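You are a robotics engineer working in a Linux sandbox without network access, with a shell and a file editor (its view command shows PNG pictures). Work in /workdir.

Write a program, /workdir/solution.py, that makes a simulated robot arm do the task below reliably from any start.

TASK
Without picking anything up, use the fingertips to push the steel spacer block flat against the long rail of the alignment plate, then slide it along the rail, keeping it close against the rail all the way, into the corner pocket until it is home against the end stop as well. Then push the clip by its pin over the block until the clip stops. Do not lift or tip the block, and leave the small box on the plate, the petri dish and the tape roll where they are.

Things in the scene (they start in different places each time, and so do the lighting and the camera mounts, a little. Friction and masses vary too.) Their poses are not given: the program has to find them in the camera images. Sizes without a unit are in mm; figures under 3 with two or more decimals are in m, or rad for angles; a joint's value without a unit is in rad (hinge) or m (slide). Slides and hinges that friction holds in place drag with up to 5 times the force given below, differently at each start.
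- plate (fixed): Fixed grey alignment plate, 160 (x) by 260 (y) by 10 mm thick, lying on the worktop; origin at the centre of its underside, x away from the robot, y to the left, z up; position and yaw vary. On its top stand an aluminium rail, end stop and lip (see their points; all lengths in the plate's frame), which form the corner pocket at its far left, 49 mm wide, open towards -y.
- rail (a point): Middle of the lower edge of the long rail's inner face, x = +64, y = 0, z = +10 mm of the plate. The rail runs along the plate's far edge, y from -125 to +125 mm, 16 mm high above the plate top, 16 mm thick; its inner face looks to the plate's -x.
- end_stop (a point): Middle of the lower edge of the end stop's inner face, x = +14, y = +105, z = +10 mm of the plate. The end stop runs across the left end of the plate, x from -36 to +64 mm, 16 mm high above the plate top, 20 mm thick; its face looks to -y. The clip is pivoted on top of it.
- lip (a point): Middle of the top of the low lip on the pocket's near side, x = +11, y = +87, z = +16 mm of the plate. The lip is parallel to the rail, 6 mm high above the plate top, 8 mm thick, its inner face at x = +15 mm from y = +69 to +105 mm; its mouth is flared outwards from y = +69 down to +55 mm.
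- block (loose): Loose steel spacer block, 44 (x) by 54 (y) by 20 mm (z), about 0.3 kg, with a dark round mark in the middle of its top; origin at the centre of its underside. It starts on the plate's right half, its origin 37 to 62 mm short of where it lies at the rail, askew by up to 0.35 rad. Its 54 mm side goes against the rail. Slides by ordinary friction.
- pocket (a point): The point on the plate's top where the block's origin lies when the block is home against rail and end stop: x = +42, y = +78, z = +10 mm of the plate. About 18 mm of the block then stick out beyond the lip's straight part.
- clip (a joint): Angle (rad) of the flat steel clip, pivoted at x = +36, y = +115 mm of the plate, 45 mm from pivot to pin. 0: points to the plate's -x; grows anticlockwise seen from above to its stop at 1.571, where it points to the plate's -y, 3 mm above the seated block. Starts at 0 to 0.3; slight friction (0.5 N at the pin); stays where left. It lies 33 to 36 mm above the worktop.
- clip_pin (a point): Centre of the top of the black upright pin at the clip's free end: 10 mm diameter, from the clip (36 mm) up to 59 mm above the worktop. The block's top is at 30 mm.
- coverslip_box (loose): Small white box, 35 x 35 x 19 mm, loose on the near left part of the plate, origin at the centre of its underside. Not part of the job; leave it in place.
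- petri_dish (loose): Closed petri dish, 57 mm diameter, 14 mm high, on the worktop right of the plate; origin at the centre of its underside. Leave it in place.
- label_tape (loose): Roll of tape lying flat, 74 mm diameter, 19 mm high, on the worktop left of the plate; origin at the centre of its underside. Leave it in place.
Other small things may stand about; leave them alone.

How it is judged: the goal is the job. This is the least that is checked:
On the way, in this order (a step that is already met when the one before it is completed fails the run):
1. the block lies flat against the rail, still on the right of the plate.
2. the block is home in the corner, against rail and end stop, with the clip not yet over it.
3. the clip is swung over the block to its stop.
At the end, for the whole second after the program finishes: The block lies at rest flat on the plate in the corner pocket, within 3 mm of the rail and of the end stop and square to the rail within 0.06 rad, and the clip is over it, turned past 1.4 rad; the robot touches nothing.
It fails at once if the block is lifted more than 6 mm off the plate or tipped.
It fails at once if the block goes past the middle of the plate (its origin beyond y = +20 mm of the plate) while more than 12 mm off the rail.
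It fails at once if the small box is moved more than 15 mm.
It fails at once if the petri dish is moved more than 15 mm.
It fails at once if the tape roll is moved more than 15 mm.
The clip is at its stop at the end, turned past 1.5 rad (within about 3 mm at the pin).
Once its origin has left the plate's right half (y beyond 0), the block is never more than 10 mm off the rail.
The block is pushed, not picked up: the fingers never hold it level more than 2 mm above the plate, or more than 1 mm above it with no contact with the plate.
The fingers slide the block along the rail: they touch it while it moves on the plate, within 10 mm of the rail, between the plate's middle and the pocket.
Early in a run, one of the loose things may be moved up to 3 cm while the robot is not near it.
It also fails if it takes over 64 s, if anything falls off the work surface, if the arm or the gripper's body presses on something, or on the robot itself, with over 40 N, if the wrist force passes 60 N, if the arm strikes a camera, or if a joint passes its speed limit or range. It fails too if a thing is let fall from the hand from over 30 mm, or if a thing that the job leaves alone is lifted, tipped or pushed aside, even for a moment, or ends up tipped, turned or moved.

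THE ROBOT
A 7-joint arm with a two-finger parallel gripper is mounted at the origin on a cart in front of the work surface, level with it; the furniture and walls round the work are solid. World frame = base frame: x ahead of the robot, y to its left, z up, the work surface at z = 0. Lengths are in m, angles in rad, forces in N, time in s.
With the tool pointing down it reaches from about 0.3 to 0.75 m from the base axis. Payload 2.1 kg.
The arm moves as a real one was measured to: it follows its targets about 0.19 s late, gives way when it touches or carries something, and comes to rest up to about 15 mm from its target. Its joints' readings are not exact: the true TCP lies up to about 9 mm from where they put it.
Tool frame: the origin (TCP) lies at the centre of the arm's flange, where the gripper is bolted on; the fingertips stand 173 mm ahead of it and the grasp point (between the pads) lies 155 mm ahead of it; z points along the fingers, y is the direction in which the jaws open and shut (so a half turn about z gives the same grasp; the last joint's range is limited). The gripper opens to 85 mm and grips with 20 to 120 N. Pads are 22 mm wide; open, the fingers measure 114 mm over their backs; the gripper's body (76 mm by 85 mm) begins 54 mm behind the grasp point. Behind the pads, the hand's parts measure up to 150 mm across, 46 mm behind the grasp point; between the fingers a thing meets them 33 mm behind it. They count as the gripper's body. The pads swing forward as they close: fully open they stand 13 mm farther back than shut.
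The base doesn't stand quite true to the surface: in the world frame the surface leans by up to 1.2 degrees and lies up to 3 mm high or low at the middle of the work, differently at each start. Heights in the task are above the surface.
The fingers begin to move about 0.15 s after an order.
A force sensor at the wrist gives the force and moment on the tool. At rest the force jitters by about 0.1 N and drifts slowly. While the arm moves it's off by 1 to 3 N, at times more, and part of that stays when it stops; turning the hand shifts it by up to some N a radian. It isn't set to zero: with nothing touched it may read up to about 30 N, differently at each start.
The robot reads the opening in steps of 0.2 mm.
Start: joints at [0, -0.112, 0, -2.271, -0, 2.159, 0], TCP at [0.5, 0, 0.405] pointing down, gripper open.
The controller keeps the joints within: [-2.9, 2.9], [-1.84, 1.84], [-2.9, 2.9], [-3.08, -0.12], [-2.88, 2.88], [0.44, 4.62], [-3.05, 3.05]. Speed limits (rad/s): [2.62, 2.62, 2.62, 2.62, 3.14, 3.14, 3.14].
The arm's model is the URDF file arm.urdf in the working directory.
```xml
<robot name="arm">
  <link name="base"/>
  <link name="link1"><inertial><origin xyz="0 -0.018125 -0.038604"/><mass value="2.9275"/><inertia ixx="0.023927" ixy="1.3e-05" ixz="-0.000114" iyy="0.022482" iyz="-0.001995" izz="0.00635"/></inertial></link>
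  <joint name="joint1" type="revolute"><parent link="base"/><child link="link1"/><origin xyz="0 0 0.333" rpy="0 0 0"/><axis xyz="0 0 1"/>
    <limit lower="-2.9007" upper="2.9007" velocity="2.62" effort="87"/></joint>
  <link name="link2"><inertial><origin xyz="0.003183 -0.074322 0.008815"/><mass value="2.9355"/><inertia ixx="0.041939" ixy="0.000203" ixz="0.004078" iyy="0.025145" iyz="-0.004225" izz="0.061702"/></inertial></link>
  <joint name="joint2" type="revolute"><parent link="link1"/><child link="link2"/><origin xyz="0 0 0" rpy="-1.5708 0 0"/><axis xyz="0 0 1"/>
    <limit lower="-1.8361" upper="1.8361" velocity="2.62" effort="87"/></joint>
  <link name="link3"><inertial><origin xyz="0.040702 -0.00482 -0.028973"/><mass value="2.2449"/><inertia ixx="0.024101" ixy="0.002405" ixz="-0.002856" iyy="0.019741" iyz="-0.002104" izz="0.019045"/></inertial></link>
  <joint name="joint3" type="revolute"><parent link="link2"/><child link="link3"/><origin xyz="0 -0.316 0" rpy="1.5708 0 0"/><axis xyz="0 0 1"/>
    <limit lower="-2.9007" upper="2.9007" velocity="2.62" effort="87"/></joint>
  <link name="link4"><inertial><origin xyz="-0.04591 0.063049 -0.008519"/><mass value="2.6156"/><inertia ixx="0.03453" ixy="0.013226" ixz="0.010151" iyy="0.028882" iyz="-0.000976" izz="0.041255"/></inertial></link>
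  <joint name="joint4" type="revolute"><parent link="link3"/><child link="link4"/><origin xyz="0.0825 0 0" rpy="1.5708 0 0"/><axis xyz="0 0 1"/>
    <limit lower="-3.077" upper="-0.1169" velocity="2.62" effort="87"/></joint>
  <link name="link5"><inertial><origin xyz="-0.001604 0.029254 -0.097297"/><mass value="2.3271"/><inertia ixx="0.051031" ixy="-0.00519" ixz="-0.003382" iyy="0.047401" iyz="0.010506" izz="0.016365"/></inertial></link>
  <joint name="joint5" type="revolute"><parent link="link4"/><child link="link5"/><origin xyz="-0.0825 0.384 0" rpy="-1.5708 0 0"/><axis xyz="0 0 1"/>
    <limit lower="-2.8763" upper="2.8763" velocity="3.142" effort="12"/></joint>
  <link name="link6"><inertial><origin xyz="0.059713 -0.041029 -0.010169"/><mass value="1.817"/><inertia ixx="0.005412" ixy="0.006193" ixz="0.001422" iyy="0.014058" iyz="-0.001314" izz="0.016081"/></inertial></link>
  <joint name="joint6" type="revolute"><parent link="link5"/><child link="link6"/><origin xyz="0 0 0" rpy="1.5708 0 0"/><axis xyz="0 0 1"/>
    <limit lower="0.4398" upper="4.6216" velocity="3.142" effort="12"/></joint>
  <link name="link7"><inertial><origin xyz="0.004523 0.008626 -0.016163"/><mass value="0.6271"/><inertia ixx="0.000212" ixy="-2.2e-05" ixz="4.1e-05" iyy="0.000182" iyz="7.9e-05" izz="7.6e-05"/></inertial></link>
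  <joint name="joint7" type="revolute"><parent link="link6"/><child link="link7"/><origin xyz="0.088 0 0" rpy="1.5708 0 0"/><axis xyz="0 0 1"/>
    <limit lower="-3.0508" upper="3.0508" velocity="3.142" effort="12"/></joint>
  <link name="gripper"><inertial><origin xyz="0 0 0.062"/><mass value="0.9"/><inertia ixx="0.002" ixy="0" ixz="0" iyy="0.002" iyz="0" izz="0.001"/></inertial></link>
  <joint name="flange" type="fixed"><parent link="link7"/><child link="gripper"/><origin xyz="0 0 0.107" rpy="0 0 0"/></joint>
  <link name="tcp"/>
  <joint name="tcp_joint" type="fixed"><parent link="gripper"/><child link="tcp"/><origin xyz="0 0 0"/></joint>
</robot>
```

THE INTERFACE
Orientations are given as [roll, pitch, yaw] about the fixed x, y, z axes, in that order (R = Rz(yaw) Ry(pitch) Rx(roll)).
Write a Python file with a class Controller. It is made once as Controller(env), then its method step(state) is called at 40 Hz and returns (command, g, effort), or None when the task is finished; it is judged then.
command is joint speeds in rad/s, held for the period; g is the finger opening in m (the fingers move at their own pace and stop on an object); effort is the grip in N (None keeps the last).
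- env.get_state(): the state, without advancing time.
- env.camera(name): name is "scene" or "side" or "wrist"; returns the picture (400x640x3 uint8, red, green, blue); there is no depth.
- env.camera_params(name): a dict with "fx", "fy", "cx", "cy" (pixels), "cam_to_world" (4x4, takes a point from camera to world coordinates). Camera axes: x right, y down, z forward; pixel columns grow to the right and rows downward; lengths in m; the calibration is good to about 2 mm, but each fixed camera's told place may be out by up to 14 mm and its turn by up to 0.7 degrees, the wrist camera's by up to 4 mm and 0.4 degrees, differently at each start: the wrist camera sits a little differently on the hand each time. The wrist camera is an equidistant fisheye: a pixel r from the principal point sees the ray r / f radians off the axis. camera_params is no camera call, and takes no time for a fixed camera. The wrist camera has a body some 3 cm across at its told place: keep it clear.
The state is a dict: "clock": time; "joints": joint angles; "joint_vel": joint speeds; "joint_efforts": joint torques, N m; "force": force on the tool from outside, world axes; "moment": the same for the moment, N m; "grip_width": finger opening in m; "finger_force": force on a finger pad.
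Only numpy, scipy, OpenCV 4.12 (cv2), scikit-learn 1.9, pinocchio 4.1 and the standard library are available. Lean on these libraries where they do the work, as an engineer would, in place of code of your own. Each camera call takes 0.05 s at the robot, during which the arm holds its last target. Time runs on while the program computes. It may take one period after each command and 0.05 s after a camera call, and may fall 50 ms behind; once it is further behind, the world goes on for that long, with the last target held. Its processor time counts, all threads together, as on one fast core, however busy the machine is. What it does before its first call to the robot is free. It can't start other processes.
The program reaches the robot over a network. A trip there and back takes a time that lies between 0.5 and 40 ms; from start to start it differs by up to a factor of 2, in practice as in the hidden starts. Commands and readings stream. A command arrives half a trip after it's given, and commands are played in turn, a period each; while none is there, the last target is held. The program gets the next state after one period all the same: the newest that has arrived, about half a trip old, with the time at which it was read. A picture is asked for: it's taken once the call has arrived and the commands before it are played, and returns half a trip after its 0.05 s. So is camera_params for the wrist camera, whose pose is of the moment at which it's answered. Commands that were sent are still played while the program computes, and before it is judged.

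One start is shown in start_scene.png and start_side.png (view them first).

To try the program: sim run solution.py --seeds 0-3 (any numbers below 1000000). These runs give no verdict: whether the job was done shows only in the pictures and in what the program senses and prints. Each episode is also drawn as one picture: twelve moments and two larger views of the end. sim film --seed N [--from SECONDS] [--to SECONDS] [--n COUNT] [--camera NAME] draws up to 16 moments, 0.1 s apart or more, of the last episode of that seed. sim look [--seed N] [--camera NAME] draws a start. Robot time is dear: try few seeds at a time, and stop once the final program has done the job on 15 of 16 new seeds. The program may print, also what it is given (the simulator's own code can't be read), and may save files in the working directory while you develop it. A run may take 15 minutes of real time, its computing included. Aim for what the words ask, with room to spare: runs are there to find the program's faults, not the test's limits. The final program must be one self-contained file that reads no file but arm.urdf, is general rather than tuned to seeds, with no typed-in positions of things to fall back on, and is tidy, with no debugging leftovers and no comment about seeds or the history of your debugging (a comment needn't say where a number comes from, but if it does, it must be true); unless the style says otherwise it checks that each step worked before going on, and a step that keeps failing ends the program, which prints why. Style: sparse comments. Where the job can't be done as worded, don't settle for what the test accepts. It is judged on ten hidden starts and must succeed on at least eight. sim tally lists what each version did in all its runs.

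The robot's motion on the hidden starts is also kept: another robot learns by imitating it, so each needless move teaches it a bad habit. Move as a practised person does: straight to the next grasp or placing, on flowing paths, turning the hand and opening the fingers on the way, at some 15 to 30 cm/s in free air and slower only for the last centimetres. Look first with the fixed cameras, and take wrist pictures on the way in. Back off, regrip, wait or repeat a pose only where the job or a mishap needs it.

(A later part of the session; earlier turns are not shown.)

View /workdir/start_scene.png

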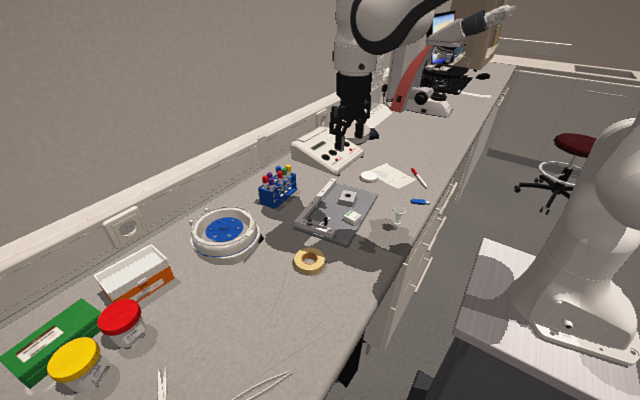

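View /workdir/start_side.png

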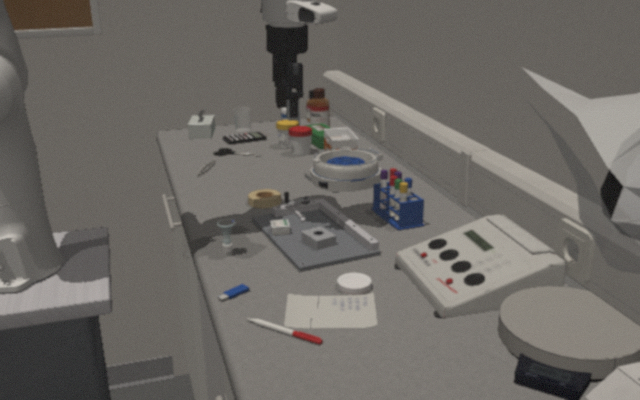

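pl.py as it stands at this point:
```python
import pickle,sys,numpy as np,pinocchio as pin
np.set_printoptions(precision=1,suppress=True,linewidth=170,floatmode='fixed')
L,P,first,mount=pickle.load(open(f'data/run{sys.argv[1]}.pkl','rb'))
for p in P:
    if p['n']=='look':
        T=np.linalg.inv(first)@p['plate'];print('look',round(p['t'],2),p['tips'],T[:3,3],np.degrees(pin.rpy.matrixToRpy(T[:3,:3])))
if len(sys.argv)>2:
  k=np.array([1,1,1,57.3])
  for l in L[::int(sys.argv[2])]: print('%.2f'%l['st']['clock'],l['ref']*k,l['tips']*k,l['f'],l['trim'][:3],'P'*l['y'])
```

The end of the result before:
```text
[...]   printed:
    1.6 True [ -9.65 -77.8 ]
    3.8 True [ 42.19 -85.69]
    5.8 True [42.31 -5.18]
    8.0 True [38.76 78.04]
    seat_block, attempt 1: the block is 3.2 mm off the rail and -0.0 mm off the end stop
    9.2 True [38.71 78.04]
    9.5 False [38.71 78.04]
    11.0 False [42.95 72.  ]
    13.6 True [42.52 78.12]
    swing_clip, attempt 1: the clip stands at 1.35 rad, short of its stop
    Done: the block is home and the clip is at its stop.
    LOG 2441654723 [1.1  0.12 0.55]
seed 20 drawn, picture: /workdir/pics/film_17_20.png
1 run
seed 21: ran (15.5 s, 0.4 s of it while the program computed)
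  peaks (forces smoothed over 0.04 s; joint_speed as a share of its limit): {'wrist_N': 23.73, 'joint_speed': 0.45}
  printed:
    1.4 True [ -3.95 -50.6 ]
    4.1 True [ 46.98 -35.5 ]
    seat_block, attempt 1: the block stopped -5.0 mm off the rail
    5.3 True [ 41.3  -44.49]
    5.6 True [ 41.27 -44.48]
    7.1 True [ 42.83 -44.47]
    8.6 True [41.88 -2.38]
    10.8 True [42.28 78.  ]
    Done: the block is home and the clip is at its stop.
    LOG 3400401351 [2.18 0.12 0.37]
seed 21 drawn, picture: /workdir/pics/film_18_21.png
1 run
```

```bash
cd /workdir; python3 pl.py 21 2 | sed -n 26,75p
```

```text
1.38 [-52.7 -48.8  68.2   0.4] [-52.3 -45.7  90.5   1.7] [-0.2 -0.5 -0.1] [-0.9  0.5 -0.1] 
1.48 [-53.1 -50.0  55.9   0.1] [-53.5 -50.2  67.4   0.4] [-0.1  0.9 -0.9] [-0.9  0.6 -0.1] 
1.53 [-49.7 -50.4  45.6   0.0] [-53.8 -51.4  58.6   0.0] [-0.8 -0.7 -1.2] [-0.9  0.6 -0.1] 
1.58 [-45.7 -50.4  42.8   0.0] [-54.1 -51.9  51.8  -0.2] [-0.2 -0.9 -0.2] [-0.9  0.6 -0.1] 
1.63 [-40.5 -50.5  41.3   0.0] [-53.4 -51.8  46.8  -0.2] [ 0.0  0.4 -1.9] [-0.9  0.6 -0.1] 
1.68 [-35.1 -50.5  40.3   0.0] [-50.8 -51.6  43.3  -0.2] [-0.9  0.2 -1.1] [-0.9  0.6 -0.1] 
1.73 [-30.5 -50.6  39.0   0.0] [-46.0 -51.4  41.4  -0.2] [-0.7 -0.3 -0.8] [-0.9  0.7  0.0] 
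1.78 [-27.3 -50.6  37.0   0.0] [-39.3 -51.2  40.6  -0.1] [ 0.3  1.3 -0.5] [-0.9  0.7  0.1] 
1.83 [-25.6 -50.6  34.2   0.0] [-32.9 -51.1  39.7  -0.1] [ 1.4  0.5 -0.1] [-0.8  0.7  0.1] 
1.88 [-25.0 -50.6  30.9   0.0] [-27.7 -51.1  38.3  -0.0] [ 1.4 -0.1  0.1] [-0.8  0.8  0.0] 
1.93 [-24.9 -50.6  27.4   0.0] [-24.9 -51.2  35.7  -0.0] [ 1.5 -0.3 -0.1] [-0.9  0.8 -0.0] 
1.98 [-24.5 -50.6  24.4   0.0] [-24.0 -51.2  32.2  -0.0] [ 0.8 -0.5 -0.0] [-1.0  0.9 -0.1] 
2.03 [-23.8 -50.6  22.1   0.0] [-23.2 -51.4  29.8  -0.1] [-5.0 -5.8 22.9] [-1.1  1.0 -0.1] 
2.08 [-22.4 -50.6  20.8   0.0] [-21.0 -51.9  30.8  -0.1] [ 1.3 -0.5  1.6] [-1.3  1.1 -0.3] 
2.13 [-20.5 -50.6  20.2   0.0] [-20.5 -52.0  30.2  -0.1] [-4.6 -1.2 14.8] [-1.6  1.3 -0.6] 
2.18 [-17.9 -50.6  20.0   0.0] [-19.6 -51.9  30.4  -0.1] [-1.9 -0.7  6.9] [-1.9  1.4 -1.2] 
2.23 [-14.7 -50.6  20.0   0.0] [-18.6 -51.8  30.4  -0.1] [-1.7 -0.6  5.8] [-2.1  1.6 -1.9] 
2.28 [-11.2 -50.6  20.0   0.0] [-17.2 -51.7  30.3  -0.1] [-3.4 -1.0 12.1] [-2.1  1.6 -2.7] 
2.33 [ -7.4 -50.6  20.0   0.0] [-15.4 -51.5  30.3  -0.0] [-3.0 -0.3 10.6] [-2.1  1.7 -3.5] 
2.38 [ -3.6 -50.6  20.0   0.0] [-12.8 -51.4  30.3   0.0] [-3.5 -0.1 11.0] [-2.1  1.8 -4.3] P
2.43 [ -0.0 -50.6  20.0   0.0] [ -9.3 -51.3  30.3   0.1] [-4.5  0.4 12.6] [-2.1  1.8 -5.0] P
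2.48 [  3.2 -50.6  20.0   0.0] [ -5.2 -51.2  30.3   0.1] [-2.5 -0.2 13.1] [-2.1  1.9 -5.8] P
2.53 [  5.8 -50.6  20.0   0.0] [ -0.8 -51.2  30.3   0.1] [-2.6 -0.1 13.6] [-2.2  1.9 -6.6] P
2.58 [  7.8 -50.6  20.0   0.0] [  3.4 -51.1  30.3   0.1] [-2.3 -1.1 14.0] [-2.2  1.9 -7.3] P
2.63 [  9.5 -50.6  20.0   0.0] [  6.9 -51.0  30.4   0.1] [-2.6 -0.0 14.5] [-2.2  2.0 -8.1] P
2.68 [ 10.9 -50.6  20.0   0.0] [  9.7 -50.8  30.4   0.1] [-2.5 -1.0 14.3] [-2.2  2.0 -8.9] P
2.73 [ 12.3 -50.6  20.0   0.0] [ 11.7 -50.7  30.4   0.1] [-3.0 -1.0 15.0] [-2.2  2.0 -9.7] P
2.78 [ 13.7 -50.6  20.0   0.0] [ 13.2 -50.6  30.4   0.1] [-3.6 -0.3 15.3] [ -2.2   2.0 -10.5] P
2.83 [ 15.1 -50.6  20.0   0.0] [ 14.5 -50.5  30.4   0.1] [-3.7 -1.2 16.1] [ -2.2   2.0 -11.2] P
2.88 [ 16.5 -50.6  20.0   0.0] [ 15.8 -50.4  30.4   0.1] [-3.5 -0.9 15.7] [ -2.3   1.9 -12.0] P
2.93 [ 17.9 -50.6  20.0   0.0] [ 17.1 -50.3  30.4   0.1] [-3.9 -0.7 16.5] [ -2.3   1.9 -12.0] P
2.98 [ 19.3 -50.6  20.0   0.0] [ 18.3 -50.3  30.4   0.0] [-5.6 -1.4 19.4] [ -2.3   1.9 -12.0] P
3.03 [ 20.7 -50.6  20.0   0.0] [ 18.9 -50.5  30.4   0.0] [-6.0 -0.0 18.6] [ -2.3   1.9 -12.0] P
3.08 [ 22.1 -50.6  20.0   0.0] [ 19.1 -50.5  30.4   0.0] [-5.8 -0.7 18.0] [ -2.3   1.9 -12.0] P
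3.13 [ 23.5 -50.6  20.0   0.0] [ 19.5 -50.5  30.4   0.0] [-6.6 -0.5 19.7] [ -2.4   1.9 -12.0] P
3.18 [ 24.9 -50.6  20.0   0.0] [ 20.0 -50.6  30.4  -0.0] [-6.6 -1.1 18.7] [ -2.4   1.9 -12.0] P
3.23 [ 26.3 -50.6  20.0   0.0] [ 20.7 -50.7  30.4  -0.0] [-6.5 -1.2 18.8] [ -2.4   1.9 -12.0] P
3.28 [ 27.7 -50.6  20.0   0.0] [ 21.5 -50.8  30.4  -0.0] [-6.5 -0.8 19.6] [ -2.4   1.9 -12.0] P
3.33 [ 29.1 -50.6  20.0   0.0] [ 22.3 -51.0  30.4  -0.1] [-7.4 -1.6 19.4] [ -2.4   1.9 -12.0] P
3.38 [ 30.5 -50.6  20.0   0.0] [ 23.2 -51.1  30.5  -0.1] [-7.4 -1.4 18.8] [ -2.4   1.9 -12.0] P
3.43 [ 31.9 -50.6  20.0   0.0] [ 24.1 -51.2  30.5  -0.1] [-7.3 -1.1 18.5] [ -2.5   2.0 -12.0] P
3.48 [ 33.3 -50.6  20.0   0.0] [ 25.0 -51.3  30.5  -0.1] [-8.2 -1.1 19.1] [ -2.5   2.0 -12.0] P
3.53 [ 34.7 -50.6  20.0   0.0] [ 25.9 -51.4  30.5  -0.1] [-8.4 -1.3 19.3] [ -2.5   2.0 -12.0] P
3.58 [ 36.1 -50.6  20.0   0.0] [ 26.8 -51.4  30.5  -0.1] [-8.3 -1.3 19.2] [ -2.5   2.1 -12.0] P
3.63 [ 37.5 -50.6  20.0   0.0] [ 27.7 -51.5  30.5  -0.1] [-8.5 -1.8 19.0] [ -2.5   2.2 -12.0] P
3.68 [ 38.9 -50.6  20.0   0.0] [ 28.7 -51.5  30.5  -0.1] [-8.0 -1.7 19.0] [ -2.5   2.2 -12.0] P
3.73 [ 40.3 -50.6  20.0   0.0] [ 29.9 -51.6  30.5  -0.1] [-8.2 -1.4 19.0] [ -2.5   2.3 -12.0] P
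3.78 [ 41.5 -50.6  20.0   0.0] [ 30.5 -51.6  30.6  -0.1] [-9.9 -0.9 20.0] [ -2.5   2.4 -12.0] P
3.83 [ 41.9 -50.6  20.0   0.0] [ 30.7 -51.6  30.6  -0.1] [-10.5  -1.1  18.7] [ -2.5   2.4 -12.0] P
3.88 [ 40.5 -50.6  20.0   0.0] [ 30.7 -51.6  30.6  -0.1] [-10.2  -1.2  18.6] [ -2.5   2.5 -12.0] P
```

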